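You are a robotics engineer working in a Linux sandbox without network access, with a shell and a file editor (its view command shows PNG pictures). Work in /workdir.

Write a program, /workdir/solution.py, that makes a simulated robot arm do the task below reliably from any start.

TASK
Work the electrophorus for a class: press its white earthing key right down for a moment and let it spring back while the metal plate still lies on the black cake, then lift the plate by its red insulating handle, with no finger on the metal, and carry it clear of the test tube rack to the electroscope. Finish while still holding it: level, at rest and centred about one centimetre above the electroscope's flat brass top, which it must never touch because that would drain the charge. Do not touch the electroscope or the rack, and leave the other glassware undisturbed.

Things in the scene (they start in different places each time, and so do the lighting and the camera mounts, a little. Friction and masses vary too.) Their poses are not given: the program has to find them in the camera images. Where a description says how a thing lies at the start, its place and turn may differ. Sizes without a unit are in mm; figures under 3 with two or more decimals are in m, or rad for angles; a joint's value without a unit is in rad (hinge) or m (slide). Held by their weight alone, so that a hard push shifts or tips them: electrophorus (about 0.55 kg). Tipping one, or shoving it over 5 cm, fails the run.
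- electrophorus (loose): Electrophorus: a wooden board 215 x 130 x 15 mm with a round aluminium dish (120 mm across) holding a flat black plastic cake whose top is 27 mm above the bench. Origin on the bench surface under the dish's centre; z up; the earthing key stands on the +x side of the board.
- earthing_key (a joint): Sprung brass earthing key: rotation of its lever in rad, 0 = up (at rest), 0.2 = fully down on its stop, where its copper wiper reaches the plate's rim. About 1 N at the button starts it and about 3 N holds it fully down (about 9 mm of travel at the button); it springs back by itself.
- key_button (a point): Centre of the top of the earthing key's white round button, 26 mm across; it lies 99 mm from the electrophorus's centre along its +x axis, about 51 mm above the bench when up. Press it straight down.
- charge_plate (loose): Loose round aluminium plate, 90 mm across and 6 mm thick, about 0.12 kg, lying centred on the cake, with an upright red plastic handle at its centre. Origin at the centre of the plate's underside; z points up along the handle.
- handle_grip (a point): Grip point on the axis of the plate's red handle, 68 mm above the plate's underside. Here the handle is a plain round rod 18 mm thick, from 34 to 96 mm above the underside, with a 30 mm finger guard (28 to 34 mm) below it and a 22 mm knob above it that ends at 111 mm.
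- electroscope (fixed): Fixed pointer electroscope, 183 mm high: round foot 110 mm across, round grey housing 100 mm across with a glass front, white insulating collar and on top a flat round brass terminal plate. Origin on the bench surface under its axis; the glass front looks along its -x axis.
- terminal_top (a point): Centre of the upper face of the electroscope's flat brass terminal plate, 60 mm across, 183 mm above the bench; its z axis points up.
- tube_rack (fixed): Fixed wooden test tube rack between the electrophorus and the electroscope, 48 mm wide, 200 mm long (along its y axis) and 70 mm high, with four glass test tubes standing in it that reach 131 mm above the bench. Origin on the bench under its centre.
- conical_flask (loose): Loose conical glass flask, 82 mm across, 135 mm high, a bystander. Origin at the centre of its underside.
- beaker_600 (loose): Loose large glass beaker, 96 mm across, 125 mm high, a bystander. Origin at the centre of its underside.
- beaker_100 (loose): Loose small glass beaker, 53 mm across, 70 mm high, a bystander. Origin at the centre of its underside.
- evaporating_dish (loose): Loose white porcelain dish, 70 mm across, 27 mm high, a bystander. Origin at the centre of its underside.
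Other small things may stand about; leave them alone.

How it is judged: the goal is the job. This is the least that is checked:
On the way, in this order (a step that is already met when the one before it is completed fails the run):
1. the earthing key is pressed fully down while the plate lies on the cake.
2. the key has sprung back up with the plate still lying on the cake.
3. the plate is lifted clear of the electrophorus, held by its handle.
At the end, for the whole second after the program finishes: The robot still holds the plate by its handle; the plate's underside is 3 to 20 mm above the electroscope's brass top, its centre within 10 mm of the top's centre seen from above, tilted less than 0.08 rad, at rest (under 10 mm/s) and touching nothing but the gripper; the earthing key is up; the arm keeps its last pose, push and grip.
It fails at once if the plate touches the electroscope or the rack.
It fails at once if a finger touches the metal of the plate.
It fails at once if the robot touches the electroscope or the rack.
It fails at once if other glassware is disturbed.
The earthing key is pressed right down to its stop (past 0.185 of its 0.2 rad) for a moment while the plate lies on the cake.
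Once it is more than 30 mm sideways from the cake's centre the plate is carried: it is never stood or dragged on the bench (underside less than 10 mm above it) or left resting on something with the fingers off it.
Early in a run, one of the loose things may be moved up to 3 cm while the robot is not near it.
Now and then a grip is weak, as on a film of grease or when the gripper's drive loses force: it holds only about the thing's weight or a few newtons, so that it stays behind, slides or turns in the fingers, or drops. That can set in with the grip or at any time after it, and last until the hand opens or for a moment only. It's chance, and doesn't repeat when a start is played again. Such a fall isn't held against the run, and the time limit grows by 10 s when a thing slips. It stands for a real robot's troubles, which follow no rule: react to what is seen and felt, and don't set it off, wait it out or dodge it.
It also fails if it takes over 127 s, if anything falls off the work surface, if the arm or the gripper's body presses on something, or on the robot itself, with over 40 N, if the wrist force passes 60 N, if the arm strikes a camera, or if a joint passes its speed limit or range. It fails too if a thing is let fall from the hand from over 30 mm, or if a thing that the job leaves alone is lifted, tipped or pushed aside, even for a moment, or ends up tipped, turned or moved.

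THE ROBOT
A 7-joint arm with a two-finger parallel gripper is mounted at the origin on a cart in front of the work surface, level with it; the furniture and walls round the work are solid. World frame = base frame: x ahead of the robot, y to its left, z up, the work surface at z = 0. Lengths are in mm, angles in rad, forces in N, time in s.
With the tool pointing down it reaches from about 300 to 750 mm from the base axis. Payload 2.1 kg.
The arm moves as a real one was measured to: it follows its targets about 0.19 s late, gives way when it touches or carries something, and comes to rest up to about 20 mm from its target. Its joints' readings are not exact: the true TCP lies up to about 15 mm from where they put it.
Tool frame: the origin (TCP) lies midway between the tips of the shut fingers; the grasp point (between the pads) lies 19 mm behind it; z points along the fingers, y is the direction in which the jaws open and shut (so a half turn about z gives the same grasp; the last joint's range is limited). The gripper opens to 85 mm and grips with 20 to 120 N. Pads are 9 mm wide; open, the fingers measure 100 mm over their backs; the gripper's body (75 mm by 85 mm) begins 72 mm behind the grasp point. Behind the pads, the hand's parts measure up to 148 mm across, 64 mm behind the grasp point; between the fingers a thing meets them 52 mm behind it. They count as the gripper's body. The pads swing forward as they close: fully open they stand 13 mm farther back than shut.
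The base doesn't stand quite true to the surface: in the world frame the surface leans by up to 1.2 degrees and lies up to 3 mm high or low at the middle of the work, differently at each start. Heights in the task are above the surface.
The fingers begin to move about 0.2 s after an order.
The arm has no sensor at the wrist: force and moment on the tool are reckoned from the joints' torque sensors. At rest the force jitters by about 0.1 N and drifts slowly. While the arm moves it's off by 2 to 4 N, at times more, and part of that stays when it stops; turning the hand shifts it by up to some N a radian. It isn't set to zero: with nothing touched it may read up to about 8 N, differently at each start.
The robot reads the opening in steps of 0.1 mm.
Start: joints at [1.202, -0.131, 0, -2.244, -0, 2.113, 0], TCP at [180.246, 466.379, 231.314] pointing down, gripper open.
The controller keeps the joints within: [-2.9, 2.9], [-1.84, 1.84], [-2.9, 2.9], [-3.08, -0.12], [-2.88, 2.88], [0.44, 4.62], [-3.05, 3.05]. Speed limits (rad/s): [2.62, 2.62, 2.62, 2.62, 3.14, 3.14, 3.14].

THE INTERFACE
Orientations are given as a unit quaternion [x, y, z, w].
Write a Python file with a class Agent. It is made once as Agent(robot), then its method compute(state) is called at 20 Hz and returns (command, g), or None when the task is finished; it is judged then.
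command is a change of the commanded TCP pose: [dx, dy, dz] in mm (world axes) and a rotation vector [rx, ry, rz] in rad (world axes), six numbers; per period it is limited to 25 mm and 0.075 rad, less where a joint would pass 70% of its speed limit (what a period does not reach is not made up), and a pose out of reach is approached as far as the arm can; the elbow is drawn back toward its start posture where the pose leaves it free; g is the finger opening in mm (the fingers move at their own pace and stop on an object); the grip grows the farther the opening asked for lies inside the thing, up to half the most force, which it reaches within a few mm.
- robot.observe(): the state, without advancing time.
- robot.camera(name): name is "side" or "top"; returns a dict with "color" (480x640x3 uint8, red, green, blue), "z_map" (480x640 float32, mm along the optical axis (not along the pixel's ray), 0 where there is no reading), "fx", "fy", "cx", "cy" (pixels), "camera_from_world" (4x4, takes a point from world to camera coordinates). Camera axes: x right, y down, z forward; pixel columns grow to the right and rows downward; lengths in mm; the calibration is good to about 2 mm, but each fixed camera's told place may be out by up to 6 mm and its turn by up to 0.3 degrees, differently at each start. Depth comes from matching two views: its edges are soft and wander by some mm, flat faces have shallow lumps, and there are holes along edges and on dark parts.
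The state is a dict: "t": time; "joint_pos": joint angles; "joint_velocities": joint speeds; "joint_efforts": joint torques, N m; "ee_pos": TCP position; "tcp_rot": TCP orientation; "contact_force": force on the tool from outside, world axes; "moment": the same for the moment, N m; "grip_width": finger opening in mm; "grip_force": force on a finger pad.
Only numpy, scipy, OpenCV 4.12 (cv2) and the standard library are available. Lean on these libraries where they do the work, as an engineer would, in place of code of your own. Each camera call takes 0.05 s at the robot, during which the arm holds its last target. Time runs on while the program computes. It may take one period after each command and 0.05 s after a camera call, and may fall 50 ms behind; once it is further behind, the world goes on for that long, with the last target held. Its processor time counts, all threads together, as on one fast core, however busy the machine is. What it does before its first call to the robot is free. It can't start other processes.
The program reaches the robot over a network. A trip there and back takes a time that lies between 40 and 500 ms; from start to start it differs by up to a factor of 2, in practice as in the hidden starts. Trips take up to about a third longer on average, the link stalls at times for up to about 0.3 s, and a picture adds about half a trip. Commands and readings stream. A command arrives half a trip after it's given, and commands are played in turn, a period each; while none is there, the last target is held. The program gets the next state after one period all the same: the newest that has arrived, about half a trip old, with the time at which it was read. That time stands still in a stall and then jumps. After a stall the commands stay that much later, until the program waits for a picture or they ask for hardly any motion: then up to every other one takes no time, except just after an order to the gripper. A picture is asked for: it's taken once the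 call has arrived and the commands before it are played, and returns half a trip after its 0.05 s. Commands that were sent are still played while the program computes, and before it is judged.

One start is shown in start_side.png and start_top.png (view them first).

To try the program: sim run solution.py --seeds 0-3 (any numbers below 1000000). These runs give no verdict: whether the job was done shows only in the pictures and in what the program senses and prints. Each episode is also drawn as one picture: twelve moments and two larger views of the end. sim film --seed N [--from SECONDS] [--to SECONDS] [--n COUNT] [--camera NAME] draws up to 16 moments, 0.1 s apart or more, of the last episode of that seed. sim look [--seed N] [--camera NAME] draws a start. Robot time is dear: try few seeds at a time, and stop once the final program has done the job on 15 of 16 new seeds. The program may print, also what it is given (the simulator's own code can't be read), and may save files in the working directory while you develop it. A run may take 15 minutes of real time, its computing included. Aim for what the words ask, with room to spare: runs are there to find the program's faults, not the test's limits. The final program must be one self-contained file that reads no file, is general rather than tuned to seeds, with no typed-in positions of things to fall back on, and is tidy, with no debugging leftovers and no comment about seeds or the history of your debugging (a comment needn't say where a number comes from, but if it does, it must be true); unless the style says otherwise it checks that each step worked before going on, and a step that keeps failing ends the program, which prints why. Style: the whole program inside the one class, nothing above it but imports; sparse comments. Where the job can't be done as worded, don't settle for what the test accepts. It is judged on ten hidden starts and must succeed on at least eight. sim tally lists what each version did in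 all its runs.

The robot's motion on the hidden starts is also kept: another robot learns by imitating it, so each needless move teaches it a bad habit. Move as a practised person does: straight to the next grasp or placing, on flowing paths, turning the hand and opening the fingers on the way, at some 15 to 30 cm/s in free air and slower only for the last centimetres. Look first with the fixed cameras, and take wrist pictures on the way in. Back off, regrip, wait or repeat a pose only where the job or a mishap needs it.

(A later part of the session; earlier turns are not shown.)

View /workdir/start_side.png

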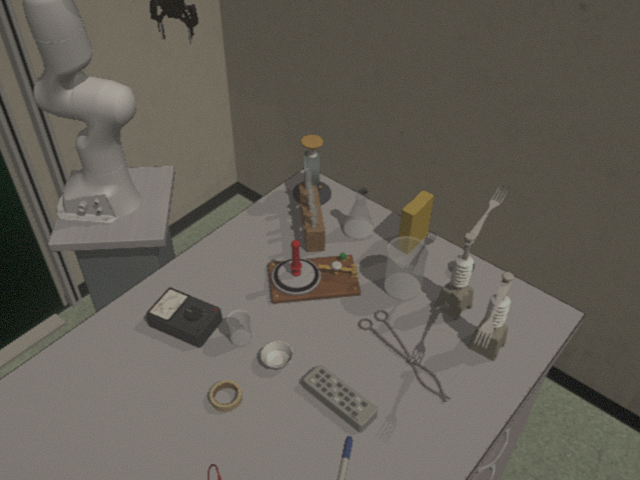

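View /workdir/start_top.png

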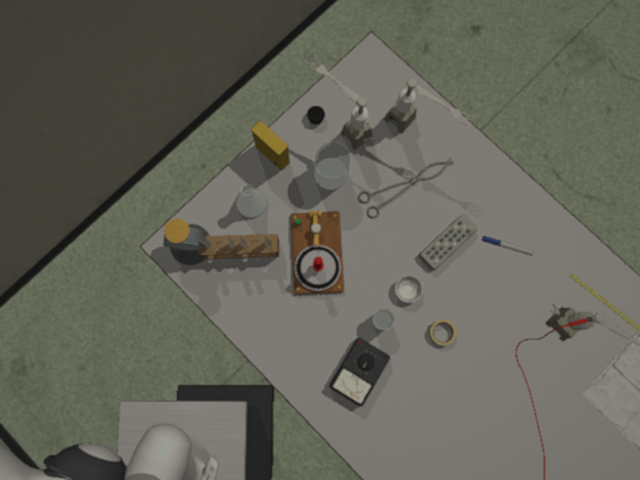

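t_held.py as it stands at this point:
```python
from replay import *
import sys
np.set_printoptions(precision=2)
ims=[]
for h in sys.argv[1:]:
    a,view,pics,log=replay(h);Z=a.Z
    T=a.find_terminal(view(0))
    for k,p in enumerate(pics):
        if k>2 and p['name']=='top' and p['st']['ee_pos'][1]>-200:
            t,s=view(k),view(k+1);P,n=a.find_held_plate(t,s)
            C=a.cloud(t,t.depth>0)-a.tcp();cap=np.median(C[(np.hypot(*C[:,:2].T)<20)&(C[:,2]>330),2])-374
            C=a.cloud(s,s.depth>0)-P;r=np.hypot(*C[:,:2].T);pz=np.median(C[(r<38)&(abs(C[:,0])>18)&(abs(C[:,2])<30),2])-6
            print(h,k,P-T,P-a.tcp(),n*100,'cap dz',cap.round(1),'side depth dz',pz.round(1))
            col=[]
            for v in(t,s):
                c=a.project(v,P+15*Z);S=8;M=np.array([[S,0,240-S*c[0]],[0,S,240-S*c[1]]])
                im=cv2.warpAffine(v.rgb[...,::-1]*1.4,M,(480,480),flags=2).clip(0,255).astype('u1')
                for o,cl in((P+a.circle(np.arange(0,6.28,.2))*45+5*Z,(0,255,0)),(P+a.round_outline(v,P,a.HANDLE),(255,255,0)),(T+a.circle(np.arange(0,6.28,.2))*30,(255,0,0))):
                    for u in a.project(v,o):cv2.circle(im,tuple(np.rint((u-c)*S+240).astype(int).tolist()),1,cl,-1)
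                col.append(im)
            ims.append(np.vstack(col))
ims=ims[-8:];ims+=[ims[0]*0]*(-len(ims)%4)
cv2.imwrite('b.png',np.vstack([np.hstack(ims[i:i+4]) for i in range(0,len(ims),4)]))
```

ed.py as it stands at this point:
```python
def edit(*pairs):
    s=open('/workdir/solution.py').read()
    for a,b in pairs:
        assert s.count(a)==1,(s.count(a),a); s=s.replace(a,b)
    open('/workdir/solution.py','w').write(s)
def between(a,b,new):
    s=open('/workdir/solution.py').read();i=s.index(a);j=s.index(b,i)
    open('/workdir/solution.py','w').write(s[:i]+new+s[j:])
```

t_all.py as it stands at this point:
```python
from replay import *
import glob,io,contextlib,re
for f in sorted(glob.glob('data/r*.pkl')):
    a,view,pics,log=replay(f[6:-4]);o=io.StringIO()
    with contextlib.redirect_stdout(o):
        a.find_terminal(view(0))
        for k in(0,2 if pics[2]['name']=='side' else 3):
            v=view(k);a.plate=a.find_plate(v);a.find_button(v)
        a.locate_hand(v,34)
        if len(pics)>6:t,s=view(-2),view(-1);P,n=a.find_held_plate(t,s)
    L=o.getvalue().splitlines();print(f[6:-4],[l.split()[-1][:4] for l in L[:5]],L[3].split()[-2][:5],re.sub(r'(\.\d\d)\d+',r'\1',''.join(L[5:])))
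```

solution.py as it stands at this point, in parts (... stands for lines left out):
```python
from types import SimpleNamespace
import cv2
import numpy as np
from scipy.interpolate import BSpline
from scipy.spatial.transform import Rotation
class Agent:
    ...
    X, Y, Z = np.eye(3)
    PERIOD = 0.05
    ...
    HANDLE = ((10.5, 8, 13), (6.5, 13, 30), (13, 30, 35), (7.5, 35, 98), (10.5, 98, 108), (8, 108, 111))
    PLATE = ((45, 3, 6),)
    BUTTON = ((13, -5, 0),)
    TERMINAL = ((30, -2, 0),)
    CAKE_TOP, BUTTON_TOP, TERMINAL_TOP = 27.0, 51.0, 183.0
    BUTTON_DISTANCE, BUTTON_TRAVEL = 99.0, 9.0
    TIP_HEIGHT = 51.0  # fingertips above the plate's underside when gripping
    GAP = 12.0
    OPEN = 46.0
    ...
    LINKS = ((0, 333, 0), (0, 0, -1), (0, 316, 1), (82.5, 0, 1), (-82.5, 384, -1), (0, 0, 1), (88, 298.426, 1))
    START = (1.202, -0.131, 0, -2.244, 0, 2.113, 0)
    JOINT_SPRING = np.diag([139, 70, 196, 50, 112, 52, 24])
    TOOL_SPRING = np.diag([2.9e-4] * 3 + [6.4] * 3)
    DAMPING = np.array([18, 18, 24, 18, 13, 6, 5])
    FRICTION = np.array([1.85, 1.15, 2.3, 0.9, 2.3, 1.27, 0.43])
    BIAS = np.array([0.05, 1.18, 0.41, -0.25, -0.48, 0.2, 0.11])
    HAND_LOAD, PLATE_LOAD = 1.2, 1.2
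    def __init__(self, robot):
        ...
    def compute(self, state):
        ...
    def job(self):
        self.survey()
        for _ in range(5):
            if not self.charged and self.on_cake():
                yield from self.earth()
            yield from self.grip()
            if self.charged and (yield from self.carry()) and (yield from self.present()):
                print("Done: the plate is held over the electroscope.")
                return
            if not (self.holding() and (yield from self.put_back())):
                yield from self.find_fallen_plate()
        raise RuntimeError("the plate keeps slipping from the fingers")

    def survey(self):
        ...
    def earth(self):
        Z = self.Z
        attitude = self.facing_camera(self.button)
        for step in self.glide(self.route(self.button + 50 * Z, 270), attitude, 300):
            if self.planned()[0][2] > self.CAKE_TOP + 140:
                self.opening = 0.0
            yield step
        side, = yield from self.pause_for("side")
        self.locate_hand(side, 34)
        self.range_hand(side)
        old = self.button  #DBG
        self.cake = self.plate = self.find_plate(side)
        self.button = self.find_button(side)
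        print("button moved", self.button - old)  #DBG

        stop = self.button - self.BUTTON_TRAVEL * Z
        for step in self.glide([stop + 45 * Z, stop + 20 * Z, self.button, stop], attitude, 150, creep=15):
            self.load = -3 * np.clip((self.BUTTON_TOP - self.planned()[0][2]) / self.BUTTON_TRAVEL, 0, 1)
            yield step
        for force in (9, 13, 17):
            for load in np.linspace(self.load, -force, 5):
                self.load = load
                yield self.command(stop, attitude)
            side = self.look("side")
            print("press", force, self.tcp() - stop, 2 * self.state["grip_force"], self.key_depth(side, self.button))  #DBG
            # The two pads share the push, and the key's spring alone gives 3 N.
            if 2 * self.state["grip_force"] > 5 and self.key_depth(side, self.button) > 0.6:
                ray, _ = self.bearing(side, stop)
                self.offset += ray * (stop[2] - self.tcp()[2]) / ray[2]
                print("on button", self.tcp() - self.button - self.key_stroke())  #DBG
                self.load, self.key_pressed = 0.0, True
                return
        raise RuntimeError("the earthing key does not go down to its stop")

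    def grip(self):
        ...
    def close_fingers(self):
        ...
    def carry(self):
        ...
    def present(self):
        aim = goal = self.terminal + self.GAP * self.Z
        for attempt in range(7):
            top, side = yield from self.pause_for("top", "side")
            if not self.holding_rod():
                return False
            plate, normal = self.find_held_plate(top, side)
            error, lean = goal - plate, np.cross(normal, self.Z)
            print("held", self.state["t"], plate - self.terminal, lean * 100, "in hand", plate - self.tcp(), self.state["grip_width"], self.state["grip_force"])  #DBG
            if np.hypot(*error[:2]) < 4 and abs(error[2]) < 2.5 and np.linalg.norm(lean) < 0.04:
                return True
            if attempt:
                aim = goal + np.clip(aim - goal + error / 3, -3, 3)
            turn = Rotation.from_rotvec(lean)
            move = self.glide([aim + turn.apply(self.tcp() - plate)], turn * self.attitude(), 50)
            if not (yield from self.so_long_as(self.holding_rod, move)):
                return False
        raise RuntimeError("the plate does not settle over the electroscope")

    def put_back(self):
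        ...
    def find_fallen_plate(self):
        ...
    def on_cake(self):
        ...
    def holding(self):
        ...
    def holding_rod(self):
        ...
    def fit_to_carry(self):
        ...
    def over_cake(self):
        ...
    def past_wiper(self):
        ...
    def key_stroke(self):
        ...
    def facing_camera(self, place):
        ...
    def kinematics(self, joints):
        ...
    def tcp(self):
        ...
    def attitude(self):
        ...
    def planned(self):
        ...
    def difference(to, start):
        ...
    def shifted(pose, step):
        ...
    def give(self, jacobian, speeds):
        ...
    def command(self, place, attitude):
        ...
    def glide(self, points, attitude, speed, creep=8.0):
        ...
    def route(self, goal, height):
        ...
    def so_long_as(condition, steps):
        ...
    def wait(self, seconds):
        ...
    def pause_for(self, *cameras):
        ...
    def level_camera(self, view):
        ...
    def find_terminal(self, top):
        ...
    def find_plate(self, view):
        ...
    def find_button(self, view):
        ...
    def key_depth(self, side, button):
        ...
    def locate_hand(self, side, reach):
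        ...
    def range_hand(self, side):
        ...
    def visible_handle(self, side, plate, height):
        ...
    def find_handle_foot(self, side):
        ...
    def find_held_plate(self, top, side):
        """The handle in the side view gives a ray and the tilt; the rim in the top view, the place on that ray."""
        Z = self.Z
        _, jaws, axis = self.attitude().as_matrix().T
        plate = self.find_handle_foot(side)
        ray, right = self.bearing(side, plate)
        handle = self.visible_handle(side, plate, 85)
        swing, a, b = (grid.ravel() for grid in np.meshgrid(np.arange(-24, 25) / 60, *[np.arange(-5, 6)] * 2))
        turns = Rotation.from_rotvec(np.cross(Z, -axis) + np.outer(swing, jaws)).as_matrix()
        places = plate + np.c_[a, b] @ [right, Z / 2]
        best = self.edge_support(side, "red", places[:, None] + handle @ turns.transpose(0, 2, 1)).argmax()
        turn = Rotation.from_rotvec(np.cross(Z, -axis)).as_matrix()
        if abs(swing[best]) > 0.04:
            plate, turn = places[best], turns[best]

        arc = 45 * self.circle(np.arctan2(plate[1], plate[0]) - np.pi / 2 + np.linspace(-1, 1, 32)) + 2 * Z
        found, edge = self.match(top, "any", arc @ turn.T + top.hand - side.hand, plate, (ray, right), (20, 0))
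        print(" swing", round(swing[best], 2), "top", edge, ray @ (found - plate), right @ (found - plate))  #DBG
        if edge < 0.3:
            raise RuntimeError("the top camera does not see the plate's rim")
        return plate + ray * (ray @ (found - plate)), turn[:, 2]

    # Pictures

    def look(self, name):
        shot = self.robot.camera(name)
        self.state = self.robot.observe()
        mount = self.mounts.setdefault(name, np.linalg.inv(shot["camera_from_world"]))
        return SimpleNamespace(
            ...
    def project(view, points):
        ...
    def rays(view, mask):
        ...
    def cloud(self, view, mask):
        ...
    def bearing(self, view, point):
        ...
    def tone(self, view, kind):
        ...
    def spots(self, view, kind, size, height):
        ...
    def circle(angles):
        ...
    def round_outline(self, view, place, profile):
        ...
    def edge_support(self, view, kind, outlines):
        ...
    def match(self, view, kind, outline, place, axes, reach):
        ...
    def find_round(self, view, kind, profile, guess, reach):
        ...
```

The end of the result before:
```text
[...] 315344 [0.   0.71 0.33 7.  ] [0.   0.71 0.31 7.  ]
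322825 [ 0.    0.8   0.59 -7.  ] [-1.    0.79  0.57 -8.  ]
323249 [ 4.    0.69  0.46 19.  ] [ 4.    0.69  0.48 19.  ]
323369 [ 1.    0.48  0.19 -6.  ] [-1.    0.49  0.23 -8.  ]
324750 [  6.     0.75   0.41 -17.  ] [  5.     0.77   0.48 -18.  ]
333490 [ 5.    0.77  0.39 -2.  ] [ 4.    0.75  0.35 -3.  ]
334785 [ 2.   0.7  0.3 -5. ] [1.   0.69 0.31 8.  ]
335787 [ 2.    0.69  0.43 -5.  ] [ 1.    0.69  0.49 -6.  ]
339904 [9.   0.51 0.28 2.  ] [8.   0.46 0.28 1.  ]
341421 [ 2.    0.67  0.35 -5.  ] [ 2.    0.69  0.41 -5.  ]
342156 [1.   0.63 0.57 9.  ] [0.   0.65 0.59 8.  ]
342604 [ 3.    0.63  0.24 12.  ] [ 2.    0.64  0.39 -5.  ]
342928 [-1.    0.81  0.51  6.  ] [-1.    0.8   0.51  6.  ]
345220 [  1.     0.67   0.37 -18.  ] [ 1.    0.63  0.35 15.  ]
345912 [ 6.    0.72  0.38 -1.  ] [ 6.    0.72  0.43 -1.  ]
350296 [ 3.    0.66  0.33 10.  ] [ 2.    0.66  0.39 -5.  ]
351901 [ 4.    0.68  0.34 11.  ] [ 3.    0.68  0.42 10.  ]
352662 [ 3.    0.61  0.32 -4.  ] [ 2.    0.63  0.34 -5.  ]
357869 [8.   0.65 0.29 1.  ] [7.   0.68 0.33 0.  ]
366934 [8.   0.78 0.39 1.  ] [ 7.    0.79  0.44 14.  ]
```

```bash
cd /workdir; python3 t_held.py 342156 339904 323369 322825 >/dev/null
```

View /workdir/b.png

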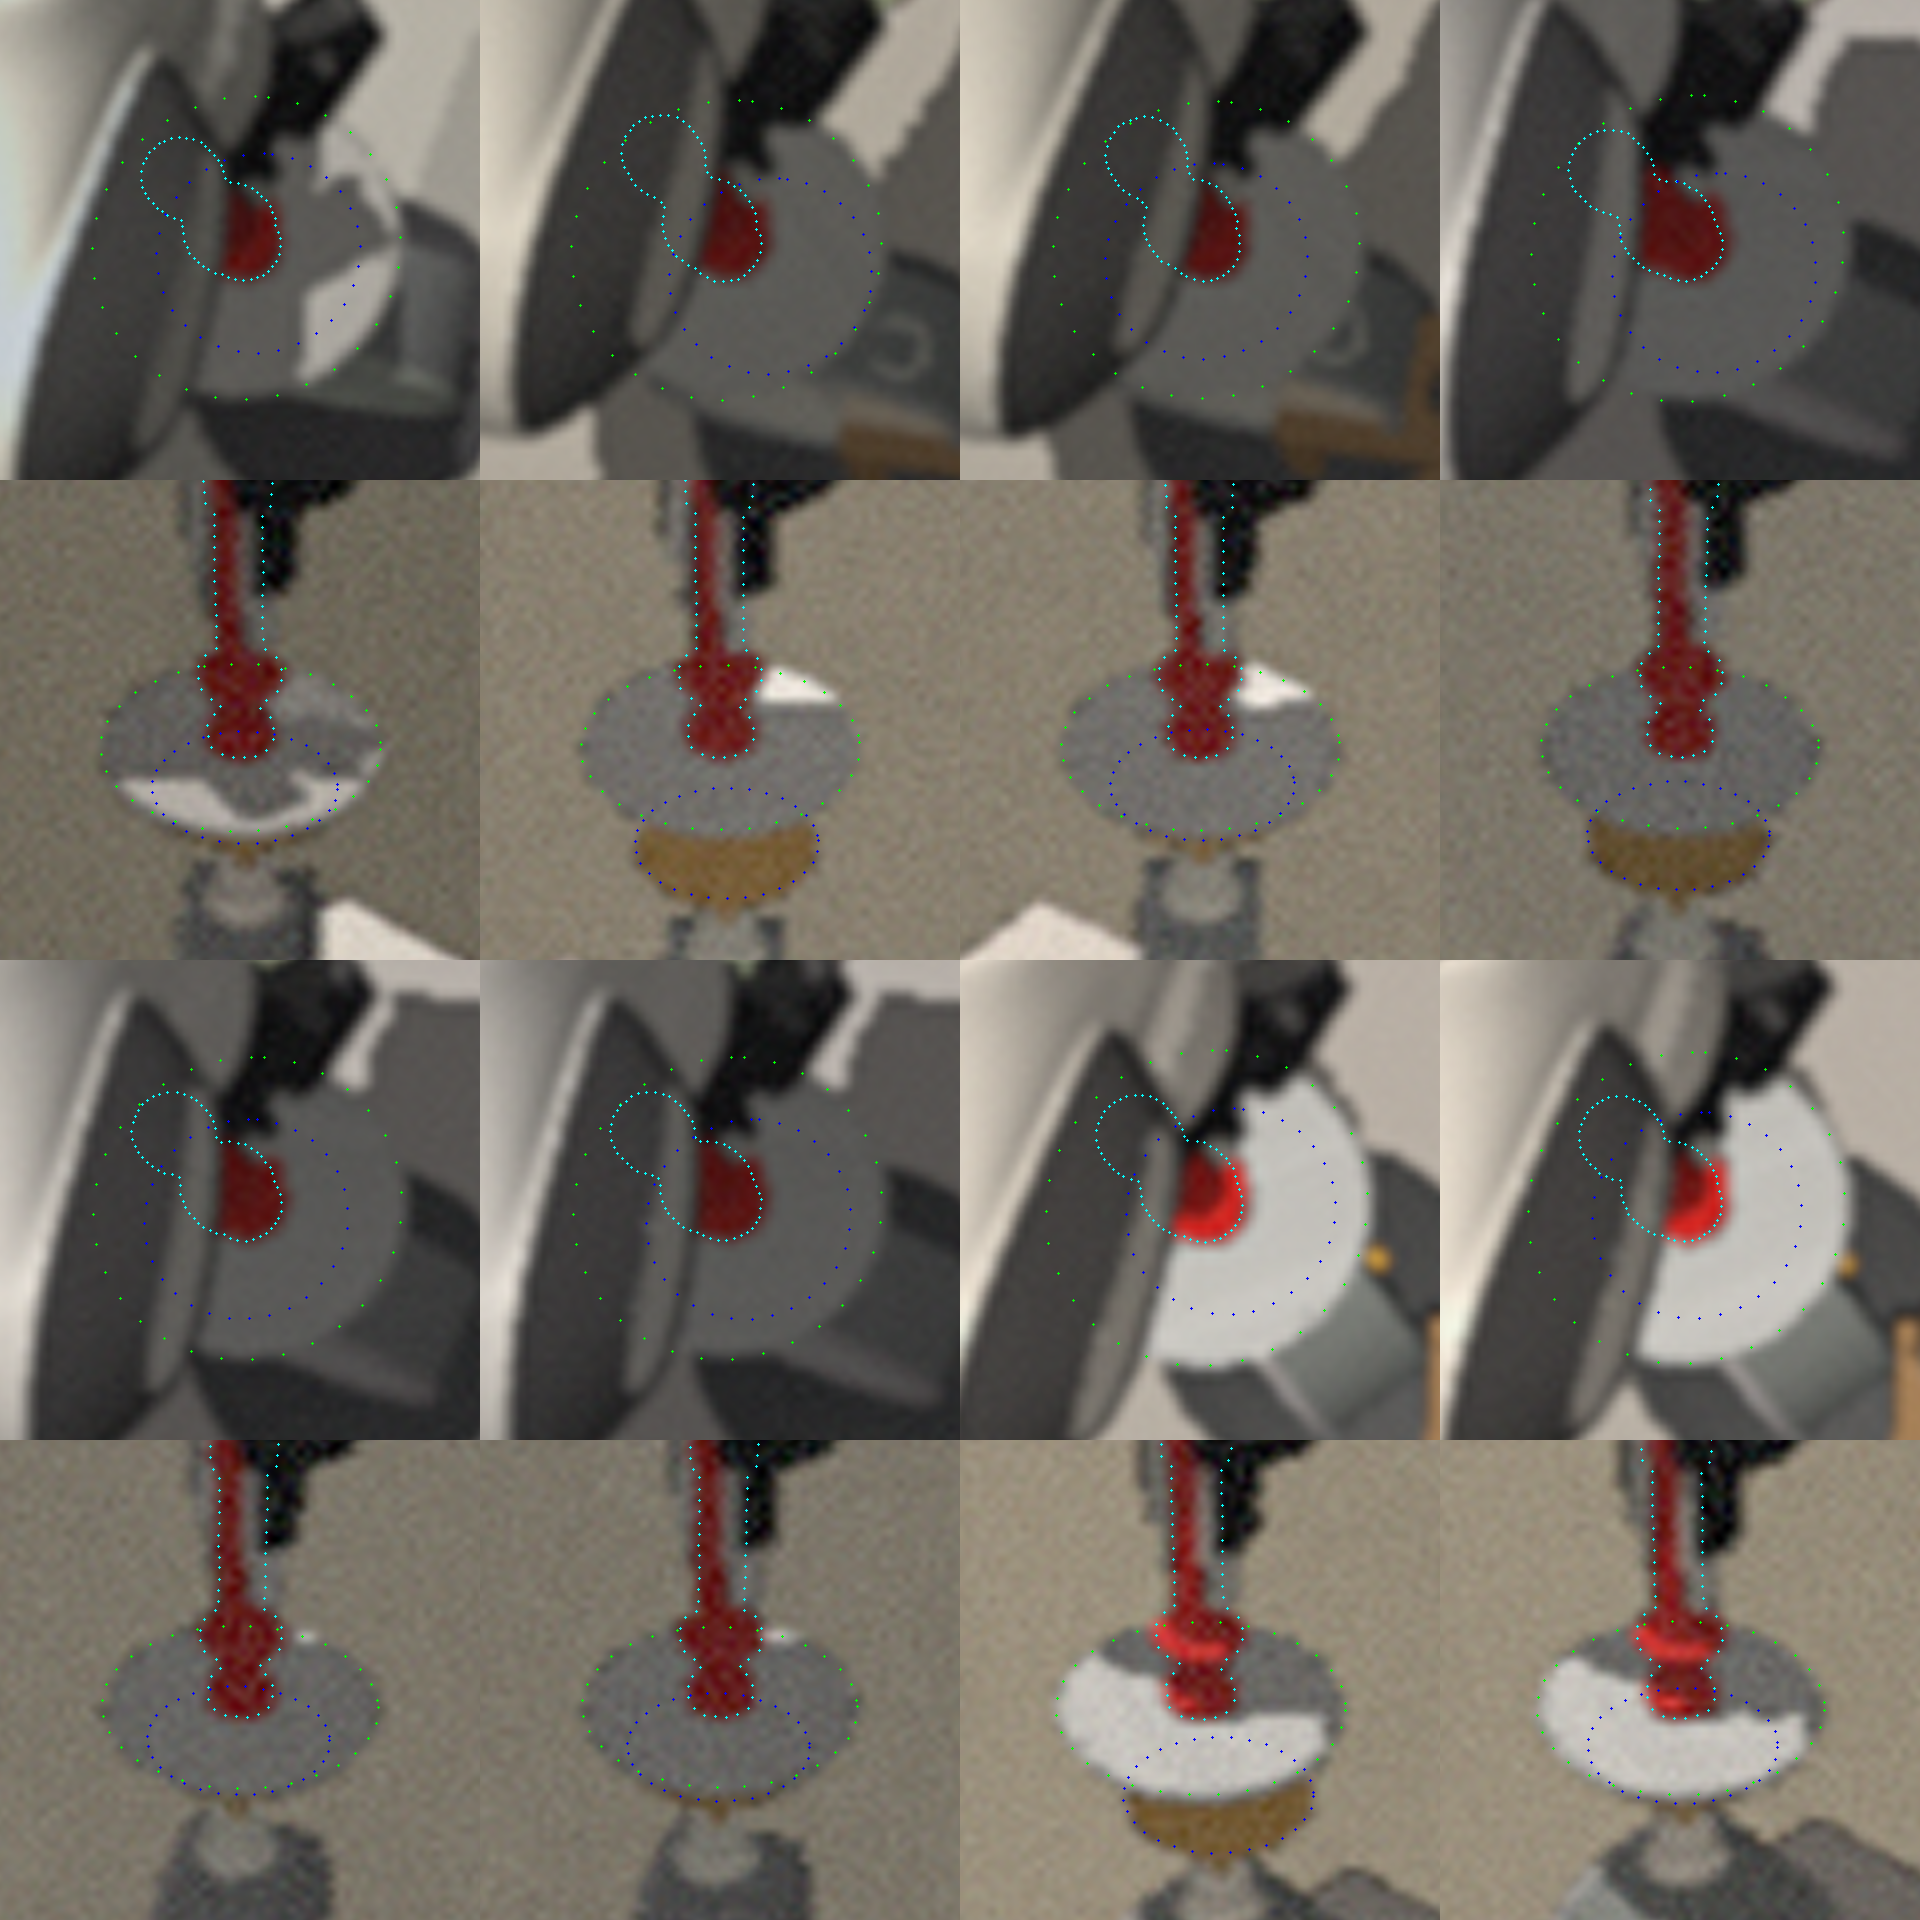

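```bash
cd /workdir; python3 - <<'E'
from ed import *
between("        arc = 45 *","    # Pictures",'''        arc = self.circle(np.arctan2(plate[1], plate[0]) - np.pi / 2 + np.linspace(-1, 1, 32))
        places = plate + np.outer(np.arange(-20, 20, 0.5), ray)
        when_seen = places[:, None] + top.hand - side.hand
        support = self.edge_support(top, "any", when_seen + (45 * arc + 2 * Z) @ turn.T)
        support += self.edge_support(top, "red", when_seen + (14.5 * arc + 33 * Z) @ turn.T)
        print(" swing", round(swing[best], 2), "top", support.max(), support.argmax() / 2 - 20, support[abs(np.arange(80) - support.argmax()) > 12].max())  #DBG
        if support.max() < 0.35:
            raise RuntimeError("the top camera does not see the plate's rim")
        return places[support.argmax()], turn[:, 2]

''')
edit(("the rim in the top view, the place on that ray","rim and guard from the top, the place on that ray"),
('                print("Done: the plate is held over the electroscope.")\n',''),
("np.linalg.norm(lean) < 0.04:\n","""np.linalg.norm(lean) < 0.04:
                print(f"Holding the plate {self.GAP - error[2]:.1f} mm above the brass top, "
                      f"{np.hypot(*error[:2]):.1f} mm off centre, with a grip of {self.state['grip_force']:.0f} N.")
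"""),
("                self.load, self.key_pressed = 0.0, True\n","                self.load, self.key_pressed = 0.0, True\n                print(f\"Key pressed to its stop with {2 * self.state['grip_force']:.0f} N.\")\n"),
("        if abs(swing[best]) > 0.04:","        if abs(swing[best]) > 0.04:  # a smaller swing in the fingers is within the picture's noise"))
E
python3 t_all.py | awk '{print $1,$(NF-5),$(NF-4),$(NF-2),$(NF-1),$NF}' | column -c 160
cp solution.py debug_version.py; sed -i '/#DBG/d' solution.py; cat solution.py; awk 'length>120' solution.py
```

```text
from types import SimpleNamespace

import cv2
import numpy as np
from scipy.interpolate import BSpline
from scipy.spatial.transform import Rotation


class Agent:
    """Earths the electrophorus and holds its plate over the electroscope. Places are in mm, in a bench-level frame."""

    X, Y, Z = np.eye(3)
    PERIOD = 0.05

    # Round things as the cameras see them: stacks of (radius, bottom, top). Blur trims the handle's red a little.
    HANDLE = ((10.5, 8, 13), (6.5, 13, 30), (13, 30, 35), (7.5, 35, 98), (10.5, 98, 108), (8, 108, 111))
    PLATE = ((45, 3, 6),)
    BUTTON = ((13, -5, 0),)
    TERMINAL = ((30, -2, 0),)
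    CAKE_TOP, BUTTON_TOP, TERMINAL_TOP = 27.0, 51.0, 183.0
    BUTTON_DISTANCE, BUTTON_TRAVEL = 99.0, 9.0
    TIP_HEIGHT = 51.0  # fingertips above the plate's underside when gripping
    GAP = 12.0
    OPEN = 46.0

    # The arm: its links, and a model of its springs and joint friction fitted to logged moves.
    LINKS = ((0, 333, 0), (0, 0, -1), (0, 316, 1), (82.5, 0, 1), (-82.5, 384, -1), (0, 0, 1), (88, 298.426, 1))
    START = (1.202, -0.131, 0, -2.244, 0, 2.113, 0)
    JOINT_SPRING = np.diag([139, 70, 196, 50, 112, 52, 24])
    TOOL_SPRING = np.diag([2.9e-4] * 3 + [6.4] * 3)
    DAMPING = np.array([18, 18, 24, 18, 13, 6, 5])
    FRICTION = np.array([1.85, 1.15, 2.3, 0.9, 2.3, 1.27, 0.43])
    BIAS = np.array([0.05, 1.18, 0.41, -0.25, -0.48, 0.2, 0.11])
    HAND_LOAD, PLATE_LOAD = 1.2, 1.2

    def __init__(self, robot):
        self.robot = robot
        self.mounts, self.white = {}, {}
        self.level, self.offset = Rotation.identity(), np.zeros(3)
        self.joints = np.array(self.START)
        self.sent = self.kinematics(self.joints)[:2]
        self.lead = np.zeros(7)
        self.load, self.opening = 0.0, 85.0
        self.key_pressed = self.charged = False
        self.steps = self.job()

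    def compute(self, state):
        self.state = state
        try:
            return next(self.steps, None)
        except RuntimeError as reason:
            print("Stopped:", reason)
            return None

    # The job

    def job(self):
        self.survey()
        for _ in range(5):
            if not self.charged and self.on_cake():
                yield from self.earth()
            yield from self.grip()
            if self.charged and (yield from self.carry()) and (yield from self.present()):
                return
            if not (self.holding() and (yield from self.put_back())):
                yield from self.find_fallen_plate()
        raise RuntimeError("the plate keeps slipping from the fingers")

    def survey(self):
        top, side = self.look("top"), self.look("side")
        self.level = Rotation.from_rotvec((self.level_camera(top) + self.level_camera(side)) / 2)
        self.terminal = self.find_terminal(top)
        seen, support = self.find_round(side, "brass", self.TERMINAL, self.terminal, 36)
        if support < 0.4:
            raise RuntimeError("the side camera does not see the electroscope's brass top")
        side.eye += self.terminal - seen
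        self.side = side
        self.cake = self.plate = self.find_plate(top)
        self.button = self.find_button(top)
        self.offset = (self.terminal - seen) / 2 - self.level.apply(self.plate * [1, 1, 0]) * self.Z

    def earth(self):
        Z = self.Z
        attitude = self.facing_camera(self.button)
        for step in self.glide(self.route(self.button + 50 * Z, 270), attitude, 300):
            if self.planned()[0][2] > self.CAKE_TOP + 140:
                self.opening = 0.0
            yield step
        side, = yield from self.pause_for("side")
        self.locate_hand(side, 34)
        self.range_hand(side)
        self.cake = self.plate = self.find_plate(side)
        self.button = self.find_button(side)

        stop = self.button - self.BUTTON_TRAVEL * Z
        for step in self.glide([stop + 45 * Z, stop + 20 * Z, self.button, stop], attitude, 150, creep=15):
            self.load = -3 * np.clip((self.BUTTON_TOP - self.planned()[0][2]) / self.BUTTON_TRAVEL, 0, 1)
            yield step
        for force in (9, 13, 17):
            for load in np.linspace(self.load, -force, 5):
                self.load = load
                yield self.command(stop, attitude)
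            side = self.look("side")
            # The two pads share the push, and the key's spring alone gives 3 N.
            if 2 * self.state["grip_force"] > 5 and self.key_depth(side, self.button) > 0.6:
                ray, _ = self.bearing(side, stop)
                self.offset += ray * (stop[2] - self.tcp()[2]) / ray[2]
                self.load, self.key_pressed = 0.0, True
                print(f"Key pressed to its stop with {2 * self.state['grip_force']:.0f} N.")
                return
        raise RuntimeError("the earthing key does not go down to its stop")

    def grip(self):
        tip = self.TIP_HEIGHT * self.Z
        attitude = self.facing_camera(self.plate)
        path = [self.plate + tip]
        if np.hypot(*(self.tcp() - self.plate)[:2]) > 20:
            path = self.route(self.plate + 100 * self.Z, self.plate[2] + 140) + path
        for step in self.glide(path, attitude, 190):
            if self.planned()[0][2] > self.BUTTON_TOP + 60:
                self.opening = self.OPEN
            yield step

        for _ in range(8):
            side, = yield from self.pause_for("side")
            self.plate = self.find_round(side, "pure red", self.HANDLE[:3], self.plate, 12)[0]
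            if self.on_cake():
                self.plate = self.find_round(side, "grey", self.PLATE, self.plate, 6)[0]
            if self.key_pressed:
                if self.key_depth(side, self.button + self.plate - self.cake) > 0.5:
                    raise RuntimeError("the earthing key has not sprung back")
                self.key_pressed, self.charged = False, True
            self.locate_hand(side, 8)
            error = np.abs(attitude.inv().apply(self.plate + tip - self.tcp())) / [3.2, 6, 3.5]
            if error.max() > 1:
                yield from self.glide([self.plate + tip], attitude, 50)
            elif (yield from self.close_fingers()):
                self.load = self.PLATE_LOAD
                return
        raise RuntimeError("the fingers get no firm grip on the handle")

    def close_fingers(self):
        for step in self.wait(1.8):
            if self.state["grip_force"] > 35 and self.holding_rod():
                return True
            self.opening = max(self.opening - 4.0, 8.0)
            yield step
        print("The grip is not firm; opening to grip again.")
        self.opening = self.OPEN
        yield from self.wait(0.3)
        return False

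    def carry(self):
        Z = self.Z
        # With the jaws turned this way the top camera sees the plate's rim past the hand.
        attitude = Rotation.from_rotvec(0.65 * Z) * self.facing_camera(self.terminal)
        clear = self.plate + self.past_wiper()
        path = np.array([clear, clear + 20 * Z, np.r_[clear[:2], self.TERMINAL_TOP + 45],
                         self.terminal + 55 * Z, self.terminal + 32 * Z])
        return (yield from self.so_long_as(self.fit_to_carry, self.glide(path + self.TIP_HEIGHT * Z, attitude, 250)))

    def present(self):
        aim = goal = self.terminal + self.GAP * self.Z
        for attempt in range(7):
            top, side = yield from self.pause_for("top", "side")
            if not self.holding_rod():
                return False
            plate, normal = self.find_held_plate(top, side)
            error, lean = goal - plate, np.cross(normal, self.Z)
            if np.hypot(*error[:2]) < 4 and abs(error[2]) < 2.5 and np.linalg.norm(lean) < 0.04:
                print(f"Holding the plate {self.GAP - error[2]:.1f} mm above the brass top, "
                      f"{np.hypot(*error[:2]):.1f} mm off centre, with a grip of {self.state['grip_force']:.0f} N.")
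                return True
            if attempt:
                aim = goal + np.clip(aim - goal + error / 3, -3, 3)
            turn = Rotation.from_rotvec(lean)
            move = self.glide([aim + turn.apply(self.tcp() - plate)], turn * self.attitude(), 50)
            if not (yield from self.so_long_as(self.holding_rod, move)):
                return False
        raise RuntimeError("the plate does not settle over the electroscope")

    def put_back(self):
        """Set the plate down on the cake, the one place where it can be regripped without losing its charge."""
        print("Taking the plate back to the cake.")
        Z = self.Z
        attitude = self.facing_camera(self.cake)
        clear = self.cake + self.past_wiper()
        hang, far = self.TIP_HEIGHT * Z, not self.over_cake()
        if far:
            back = self.glide(self.route(clear + 115 * Z, self.TERMINAL_TOP + 150), attitude, 200)
            if not (yield from self.so_long_as(self.holding, back)):
                return False
        if far or not self.holding_rod():
            side, = yield from self.pause_for("side")
            if not self.holding():
                return False
            hang = self.tcp() - self.find_handle_foot(side) - 3 * Z
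        path = [clear + hang + dz * Z for dz in (10, -10) if (clear + hang)[2] + dz < self.planned()[0][2]]
        yield from self.glide(path + [self.cake + hang], attitude, 120)
        self.opening, self.load, self.plate = self.OPEN, 0.0, self.cake
        yield from self.wait(0.5)
        return True

    def find_fallen_plate(self):
        print("The plate has left the fingers; looking for it.")
        self.opening, self.load = self.OPEN, 0.0
        aside = self.terminal + 110 * self.Z
        yield from self.glide(self.route(aside, aside[2] + 10), self.facing_camera(self.cake), 250)
        top, side = yield from self.pause_for("top", "side")
        for spot in self.spots(top, "pure red", 7, self.CAKE_TOP + 60):
            plate, _ = self.find_round(top, "pure red", self.HANDLE, spot - 60 * self.Z, 12)
            axes = self.bearing(top, plate)[0], self.bearing(side, plate)[1]
            outline = self.round_outline(side, plate, self.HANDLE)
            self.plate, support = self.match(side, "pure red", outline, plate, axes, (36, 6))
            if support > 0.35:
                break
        else:
            raise RuntimeError("the fallen plate is not standing upright in view")
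        around = self.cloud(top, top.depth > 0) - self.plate
        if np.sum((np.abs(np.hypot(*around[:, :2].T) - 55) < 20) & (np.abs(around[:, 2] - 150) < 50)) > 10:
            raise RuntimeError("the fallen plate stands too close to other things to be picked up")
        self.charged = self.charged and self.on_cake()

    def on_cake(self):
        return np.hypot(*(self.plate - self.cake)[:2]) < 10 and abs(self.plate[2] - self.CAKE_TOP) < 8

    def holding(self):
        return self.state["grip_width"] > 11

    def holding_rod(self):
        """False too when the handle has slid so far that its thicker knob is between the pads."""
        return self.holding() and self.state["grip_width"] < 19.5

    def fit_to_carry(self):
        """A weak grip is renewed while the plate is still over the cake; later, only if the knob fails to hold it."""
        return self.holding_rod() and (self.state["grip_force"] > 20 or not self.over_cake())

    def over_cake(self):
        return np.hypot(*(self.planned()[0] - self.cake)[:2]) < 15

    def past_wiper(self):
        return 0.06 * (self.cake - self.button) * [1, 1, 0] + 20 * self.Z

    def key_stroke(self):
        inward = (self.cake - self.button) * [1, 1, 0] / self.BUTTON_DISTANCE
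        return 3.5 * inward - self.BUTTON_TRAVEL * self.Z

    def facing_camera(self, place):
        """Hand down, jaws along the side camera's line of sight, so that it sees the narrow pads' error best."""
        _, right = self.bearing(self.side, place)
        return Rotation.from_euler("xz", [np.pi, np.arctan2(right[1], right[0])])

    # Motion

    def kinematics(self, joints):
        frame, axes, origins = np.eye(4), [], []
        for (a, d, s), angle in zip(self.LINKS, joints):
            c, ct, st = 1 - abs(s), np.cos(angle), np.sin(angle)
            frame = frame @ [[ct, -st, 0, a], [st * c, ct * c, -s, -s * d], [st * s, ct * s, c, c * d], [0, 0, 0, 1]]
            axes.append(frame[:3, 2])
            origins.append(frame[:3, 3])
        jacobian = np.c_[np.cross(axes, frame[:3, 3] - origins), axes].T
        return frame[:3, 3], Rotation.from_matrix(frame[:3, :3]), jacobian

    def tcp(self):
        return self.level.apply(self.state["ee_pos"]) + self.offset

    def attitude(self):
        return self.level * Rotation.from_quat(self.state["tcp_rot"])

    def planned(self):
        place, attitude, _ = self.kinematics(self.joints)
        return self.level.apply(place) + self.offset, self.level * attitude

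    @staticmethod
    def difference(to, start):
        return np.r_[to[0] - start[0], (to[1] * start[1].inv()).as_rotvec()]

    @staticmethod
    def shifted(pose, step):
        return pose[0] + step[:3], Rotation.from_rotvec(step[3:]) * pose[1]

    def give(self, jacobian, speeds):
        """How far the target has to lead the hand against friction and load, so that all joints lag alike."""
        torque = self.FRICTION * self.lead - self.BIAS + (self.HAND_LOAD + self.load) * jacobian[2] / 1000
        spring = self.JOINT_SPRING + jacobian.T @ self.TOOL_SPRING @ jacobian
        return jacobian @ (np.linalg.solve(spring, torque + self.DAMPING * speeds) - 0.1 * speeds)

    def command(self, place, attitude):
        pose = self.level.inv().apply(place - self.offset), self.level.inv() * attitude
        *last, jacobian = self.kinematics(self.joints)
        inverse = np.linalg.pinv(jacobian)
        elbow_return = -0.045 * self.joints[2] * (np.eye(7) - inverse @ jacobian)[2]
        change = inverse @ self.difference(pose, last) + elbow_return
        self.joints += change
        self.lead = np.clip(self.lead + np.clip(800 * change, -0.5, 0.5), -1, 1)
        step = self.difference(self.shifted(pose, self.give(jacobian, change / self.PERIOD)), self.sent)
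        # Stay inside the controller's limits, since what it cuts off is lost.
        step /= max(1, np.linalg.norm(step[:3]) / 24, np.linalg.norm(step[3:]) / 0.07, np.abs(inverse @ step).max() / 0.07)
        self.sent = self.shifted(self.sent, step)
        return step, float(self.opening)

    def glide(self, points, attitude, speed, creep=8.0):
        """Sweep along a spline to the last point, turning on the way, and slowly for the last `creep` mm."""
        start, first = self.planned()
        points = np.vstack([start, points])
        order = min(2, len(points) - 1)
        curve = BSpline(np.r_[[0] * order, np.linspace(0, 1, len(points) - order + 1), [1] * order], points, order)
        grid = np.linspace(0, 1, 300)
        arc = np.r_[0, np.cumsum(np.linalg.norm(np.diff(curve(grid), axis=0), axis=1))]
        turn = (attitude * first.inv()).as_rotvec()
        left, paces = max(arc[-1], 300 * np.linalg.norm(turn), 1), [0.0]
        while left > 0:
            paces.append(min(paces[-1] + 600 * self.PERIOD, speed, np.sqrt(30 ** 2 + 800 * max(left - creep, 0))))
            left -= paces[-1] * self.PERIOD
        paces = np.convolve(paces[1:], np.ones(5))
        for share in np.cumsum(paces) / paces.sum():
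            yield self.command(curve(np.interp(share * arc[-1], arc, grid)), Rotation.from_rotvec(share * turn) * first)

    def route(self, goal, height):
        """Spline points that lead up, across and down to the goal."""
        start = self.planned()[0]
        rise = [start + 60 * self.Z, np.r_[start[:2], height]] if start[2] < height - 60 else []
        return rise + [np.r_[goal[:2], height], goal]

    @staticmethod
    def so_long_as(condition, steps):
        while condition():
            step = next(steps, None)
            if step is None:
                return True
            yield step
        return False

    def wait(self, seconds):
        pose = self.planned()
        for _ in range(round(seconds / self.PERIOD)):
            yield self.command(*pose)

    def pause_for(self, *cameras):
        """Take pictures with the arm at rest, and plan on from where it has really stopped."""
        yield from self.wait(0.3)
        views = [self.look(name) for name in cameras]
        self.joints = np.array(self.state["joint_pos"])
        return views

    # Finding things

    def level_camera(self, view):
        """Re-seat a camera so that the bench it sees is the plane z = 0; returns the turn that took."""
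        mask = np.zeros(view.depth.shape, bool)
        mask[::4, ::4] = view.depth[::4, ::4] > 0
        points = self.cloud(view, mask)
        design, plane = np.c_[points[:, :2], np.ones(len(points))], np.zeros(3)
        for band in (35, 15, 8, 7, 7):
            bench = (np.abs(points[:, 2] - design @ plane) < band) & (np.hypot(*points[:, :2].T) > 300)
            plane = np.linalg.lstsq(design[bench], points[bench, 2], rcond=None)[0]
        self.white[view.name] = np.median(view.rgb[mask][bench], axis=0)
        lean = np.cross([-plane[0], -plane[1], 1], self.Z)
        turn = Rotation.from_rotvec(lean).as_matrix()
        view.axes[:] = turn @ view.axes
        view.eye[:] = turn @ (view.eye - plane[2] * self.Z)
        return lean

    def find_terminal(self, top):
        for spot in self.spots(top, "brass", 17, self.TERMINAL_TOP):
            terminal, support = self.find_round(top, "brass", self.TERMINAL, spot, 10)
            pixel = self.project(top, terminal).astype(int).tolist()
            heights = self.cloud(top, cv2.circle(np.zeros(top.depth.shape, np.uint8), pixel, 8, 1, -1) > 0)[:, 2]
            if support > 0.5 and len(heights) and abs(np.median(heights) - self.TERMINAL_TOP) < 25:
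                return terminal
        raise RuntimeError("the top camera does not see the electroscope's brass top")

    def find_plate(self, view):
        for spot in self.spots(view, "pure red", 7, self.CAKE_TOP + 60):
            reach = 12 if view.name == "top" else (16, 70)
            handle, red = self.find_round(view, "pure red", self.HANDLE, spot - 60 * self.Z, reach)
            plate, rim = self.find_round(view, "grey", self.PLATE, handle, 6)
            if red > 0.3 and rim > 0.4:
                return plate
        raise RuntimeError("the plate is not to be seen on the cake")

    def find_button(self, view):
        turn, radius = np.meshgrid(np.arange(0, 2 * np.pi, 0.03), self.BUTTON_DISTANCE + np.arange(-30, 31, 3))
        places = np.c_[(radius * np.cos(turn)).ravel(), (radius * np.sin(turn)).ravel()] @ [self.X, self.Y]
        places += np.r_[self.plate[:2], self.BUTTON_TOP]
        outline = self.round_outline(view, self.plate, self.BUTTON)[::3]
        support = self.edge_support(view, "white", places[:, None] + outline)
        best = np.argmax(support - 0.005 * np.abs(radius.ravel() - self.BUTTON_DISTANCE))
        button, support = self.find_round(view, "white", self.BUTTON, places[best], 4)
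        if support < 0.35:
            raise RuntimeError("the earthing key's button is not to be seen")
        return button

    def key_depth(self, side, button):
        """Where the button is seen on its stroke: 0 up, 1 down."""
        shares = np.arange(-0.5, 1.5, 0.05)
        places = button + shares[:, None] * self.key_stroke()
        outline = self.round_outline(side, button, self.BUTTON)
        return shares[self.edge_support(side, "white", places[:, None] + outline).argmax()]

    def locate_hand(self, side, reach):
        """Correct the TCP across the line of sight, from the outline of the nearer black finger."""
        tcp, (across, jaws, axis) = self.tcp(), self.attitude().as_matrix().T
        ray, right = self.bearing(side, tcp)
        half = [(x, 0) for x in (0.8, 2.4, 4, 5.6)] + [(6.5, z) for z in range(1, 21, 3)] + [(9, 21), (11, 21.5)]
        half += [(13, z) for z in range(24, 48, 6)] + [(15, 55), (15.5, 65), (16, 75)]
        outline = np.r_[np.array(half)[::-1] * [-1, 1], half] @ [across, -axis]
        width = self.state["grip_width"]
        outline += (11 + width / 2) * jaws - (23.3 + 13 * (width / 85) ** 2) * axis
        seen, support = self.match(side, "black", outline, tcp, (right, np.cross(right, ray)), reach)
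        if support < 0.3:
            raise RuntimeError("the side camera does not see the fingers")
        self.offset += seen - tcp

    def range_hand(self, side):
        """Correct the TCP along the line of sight, from the depth of the wrist's barrel and end cap."""
        tcp, up = self.tcp(), self.attitude().apply(-self.Z)
        ray, right = self.bearing(side, tcp)
        away = np.cross(up, right)
        distance = (tcp + 320 * up - side.eye) @ side.axes[:, 2]
        x, y, z = np.array([right, away, up]) @ (self.cloud(side, np.abs(side.depth - distance) < 120) - tcp).T
        barrel = y[(np.abs(x) < 15) & (np.abs(y + 46) < 40) & (np.abs(z - 290) < 40)]
        cap = z[(np.abs(x) < 15) & (np.abs(y) < 20) & (np.abs(z - 373) < 40)]
        if min(len(barrel), len(cap)) < 20:
            raise RuntimeError("the side camera does not see the wrist")
        self.offset += ray * (ray @ ((np.median(barrel) + 46) * away + (np.median(cap) - 373) * up))

    def visible_handle(self, side, plate, height):
        """The held handle's outline, stood upright: its foot, and its left edge up to the given height."""
        ray, right = self.bearing(side, plate)
        away = np.cross(self.Z, right)
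        outline = self.round_outline(side, plate, self.HANDLE)
        outline -= np.outer(outline @ away, ray) / (ray @ away)
        return outline[outline[:, 2] < np.where(outline @ right < 0, height, 40)]

    def find_handle_foot(self, side):
        guess = self.tcp() + self.attitude().apply((self.TIP_HEIGHT + 20) * self.Z)
        axes = self.bearing(side, guess)[1], self.Z
        plate, support = self.match(side, "red", self.visible_handle(side, guess, 40), guess, axes, (30, 40))
        if support < 0.3:
            raise RuntimeError("the side camera does not see the plate in the hand")
        return plate

    def find_held_plate(self, top, side):
        """The handle in the side view gives a ray and the tilt; rim and guard from the top, the place on that ray."""
        Z = self.Z
        _, jaws, axis = self.attitude().as_matrix().T
        plate = self.find_handle_foot(side)
        ray, right = self.bearing(side, plate)
        handle = self.visible_handle(side, plate, 85)
        swing, a, b = (grid.ravel() for grid in np.meshgrid(np.arange(-24, 25) / 60, *[np.arange(-5, 6)] * 2))
        turns = Rotation.from_rotvec(np.cross(Z, -axis) + np.outer(swing, jaws)).as_matrix()
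        places = plate + np.c_[a, b] @ [right, Z / 2]
        best = self.edge_support(side, "red", places[:, None] + handle @ turns.transpose(0, 2, 1)).argmax()
        turn = Rotation.from_rotvec(np.cross(Z, -axis)).as_matrix()
        if abs(swing[best]) > 0.04:  # a smaller swing in the fingers is within the picture's noise
            plate, turn = places[best], turns[best]

        arc = self.circle(np.arctan2(plate[1], plate[0]) - np.pi / 2 + np.linspace(-1, 1, 32))
        places = plate + np.outer(np.arange(-20, 20, 0.5), ray)
        when_seen = places[:, None] + top.hand - side.hand
        support = self.edge_support(top, "any", when_seen + (45 * arc + 2 * Z) @ turn.T)
        support += self.edge_support(top, "red", when_seen + (14.5 * arc + 33 * Z) @ turn.T)
        if support.max() < 0.35:
            raise RuntimeError("the top camera does not see the plate's rim")
        return places[support.argmax()], turn[:, 2]

    # Pictures

    def look(self, name):
        shot = self.robot.camera(name)
        self.state = self.robot.observe()
        mount = self.mounts.setdefault(name, np.linalg.inv(shot["camera_from_world"]))
        return SimpleNamespace(
            name=name, rgb=shot["color"].astype(np.float32), depth=shot["z_map"], tones={}, hand=np.array(self.state["ee_pos"]),
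            axes=mount[:3, :3], eye=mount[:3, 3],
            focal=np.array([shot["fx"], shot["fy"]]), centre=np.array([shot["cx"], shot["cy"]]))

    @staticmethod
    def project(view, points):
        local = (points - view.eye) @ view.axes
        return local[..., :2] / local[..., 2:] * view.focal + view.centre

    @staticmethod
    def rays(view, mask):
        rows, cols = np.nonzero(mask)
        return np.c_[(np.c_[cols, rows] - view.centre) / view.focal, np.ones(len(rows))] @ view.axes.T

    def cloud(self, view, mask):
        mask = mask & (view.depth > 0)
        return view.eye + self.rays(view, mask) * view.depth[mask][:, None]

    def bearing(self, view, point):
        ray = (point - view.eye) / np.linalg.norm(point - view.eye)
        right = np.cross(ray, self.Z)
        return ray, right / np.linalg.norm(right)

    def tone(self, view, kind):
        """The picture, balanced on the bench's colour, as a channel in which the given colour is bright."""
        if not view.tones:
            rgb = view.rgb / self.white[view.name]
            r, g, b = cv2.split(rgb)
            view.tones = {"any": rgb, "red": r - g, "pure red": (r - g) / (r + g + 0.1),
                          "brass": (r + g) / 2 - b, "white": b, "grey": g, "black": -1.5 * np.minimum(r, 0.8)}
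        return view.tones[kind]

    def spots(self, view, kind, size, height):
        """The strongest blobs of a colour within the arm's reach, placed at the given height."""
        image = self.tone(view, kind)
        image = cv2.blur(image, (size, size)) - 0.5 * cv2.blur(image, (3 * size, 3 * size))
        peaks = (image == cv2.dilate(image, np.ones((21, 21), np.uint8))) & (image > 0.08)
        rays = self.rays(view, peaks)[np.argsort(-image[peaks])]
        places = view.eye + rays * (height - view.eye[2]) / rays[:, 2:]
        distance = np.hypot(*places[:, :2].T)
        return places[(distance > 280) & (distance < 800)][:4]

    @staticmethod
    def circle(angles):
        return np.c_[np.cos(angles), np.sin(angles), np.zeros(len(angles))]

    def round_outline(self, view, place, profile):
        """Silhouette of an upright round thing, relative to its origin, starting from the top."""
        ray, right = self.bearing(view, place)
        plane = np.array([right, np.cross(ray, right)])
        ring = self.circle(np.linspace(0, 2 * np.pi, 48))
        canvas = np.zeros((960, 960), np.uint8)
        for radius, *ends in profile:
            points = np.vstack([radius * ring + z * self.Z for z in ends])
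            flat = points @ plane.T / (1 + points @ ray / np.linalg.norm(place - view.eye))[:, None]
            cv2.fillConvexPoly(canvas, cv2.convexHull(np.rint(flat * 4 + 480).astype(np.int32)), 1)
        edge = max(cv2.findContours(canvas, cv2.RETR_EXTERNAL, cv2.CHAIN_APPROX_NONE)[0], key=len)[:, 0]
        return (edge[np.arange(64) * len(edge) // 64] - 480) / 4 @ plane

    def edge_support(self, view, kind, outlines):
        """For each outline, how much of it lies on an edge of the given colour, up to 1."""
        pixels = self.project(view, outlines).astype(np.float32)
        middle = pixels[len(pixels) // 2]
        outward = np.gradient(middle, axis=0)[:, ::-1] * np.float32([1, -1])
        outward *= np.sign(np.sum(outward * (middle - middle.mean(0)))) / np.linalg.norm(outward, axis=1, keepdims=True)
        inner, outer = (cv2.remap(self.tone(view, kind), pixels + d * outward, None, cv2.INTER_CUBIC) for d in (-0.8, 0.8))
        step = np.linalg.norm(inner - outer, axis=-1) if kind == "any" else inner - outer
        return np.mean(step / (np.abs(step) + 0.15), axis=-1)

    def match(self, view, kind, outline, place, axes, reach):
        """Slide an outline along two axes, coarsely and then finely, to where the picture supports it best."""
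        for spans, step in ((np.broadcast_to(reach, 2), 2.0), ((2, 2), 0.25)):
            a, b = np.meshgrid(*(np.arange(-span, span + 0.01, step) for span in spans))
            places = place + np.c_[a.ravel(), b.ravel()] @ axes
            support = self.edge_support(view, kind, places[:, None] + outline)
            place = places[support.argmax()]
        return place, support.max()

    def find_round(self, view, kind, profile, guess, reach):
        return self.match(view, kind, self.round_outline(view, guess, profile), guess, (self.X, self.Y), reach)
        step /= max(1, np.linalg.norm(step[:3]) / 24, np.linalg.norm(step[3:]) / 0.07, np.abs(inverse @ step).max() / 0.07)
            name=name, rgb=shot["color"].astype(np.float32), depth=shot["z_map"], tones={}, hand=np.array(self.state["ee_pos"]),
        inner, outer = (cv2.remap(self.tone(view, kind), pixels + d * outward, None, cv2.INTER_CUBIC) for d in (-0.8, 0.8))
bash: column: command not found
```

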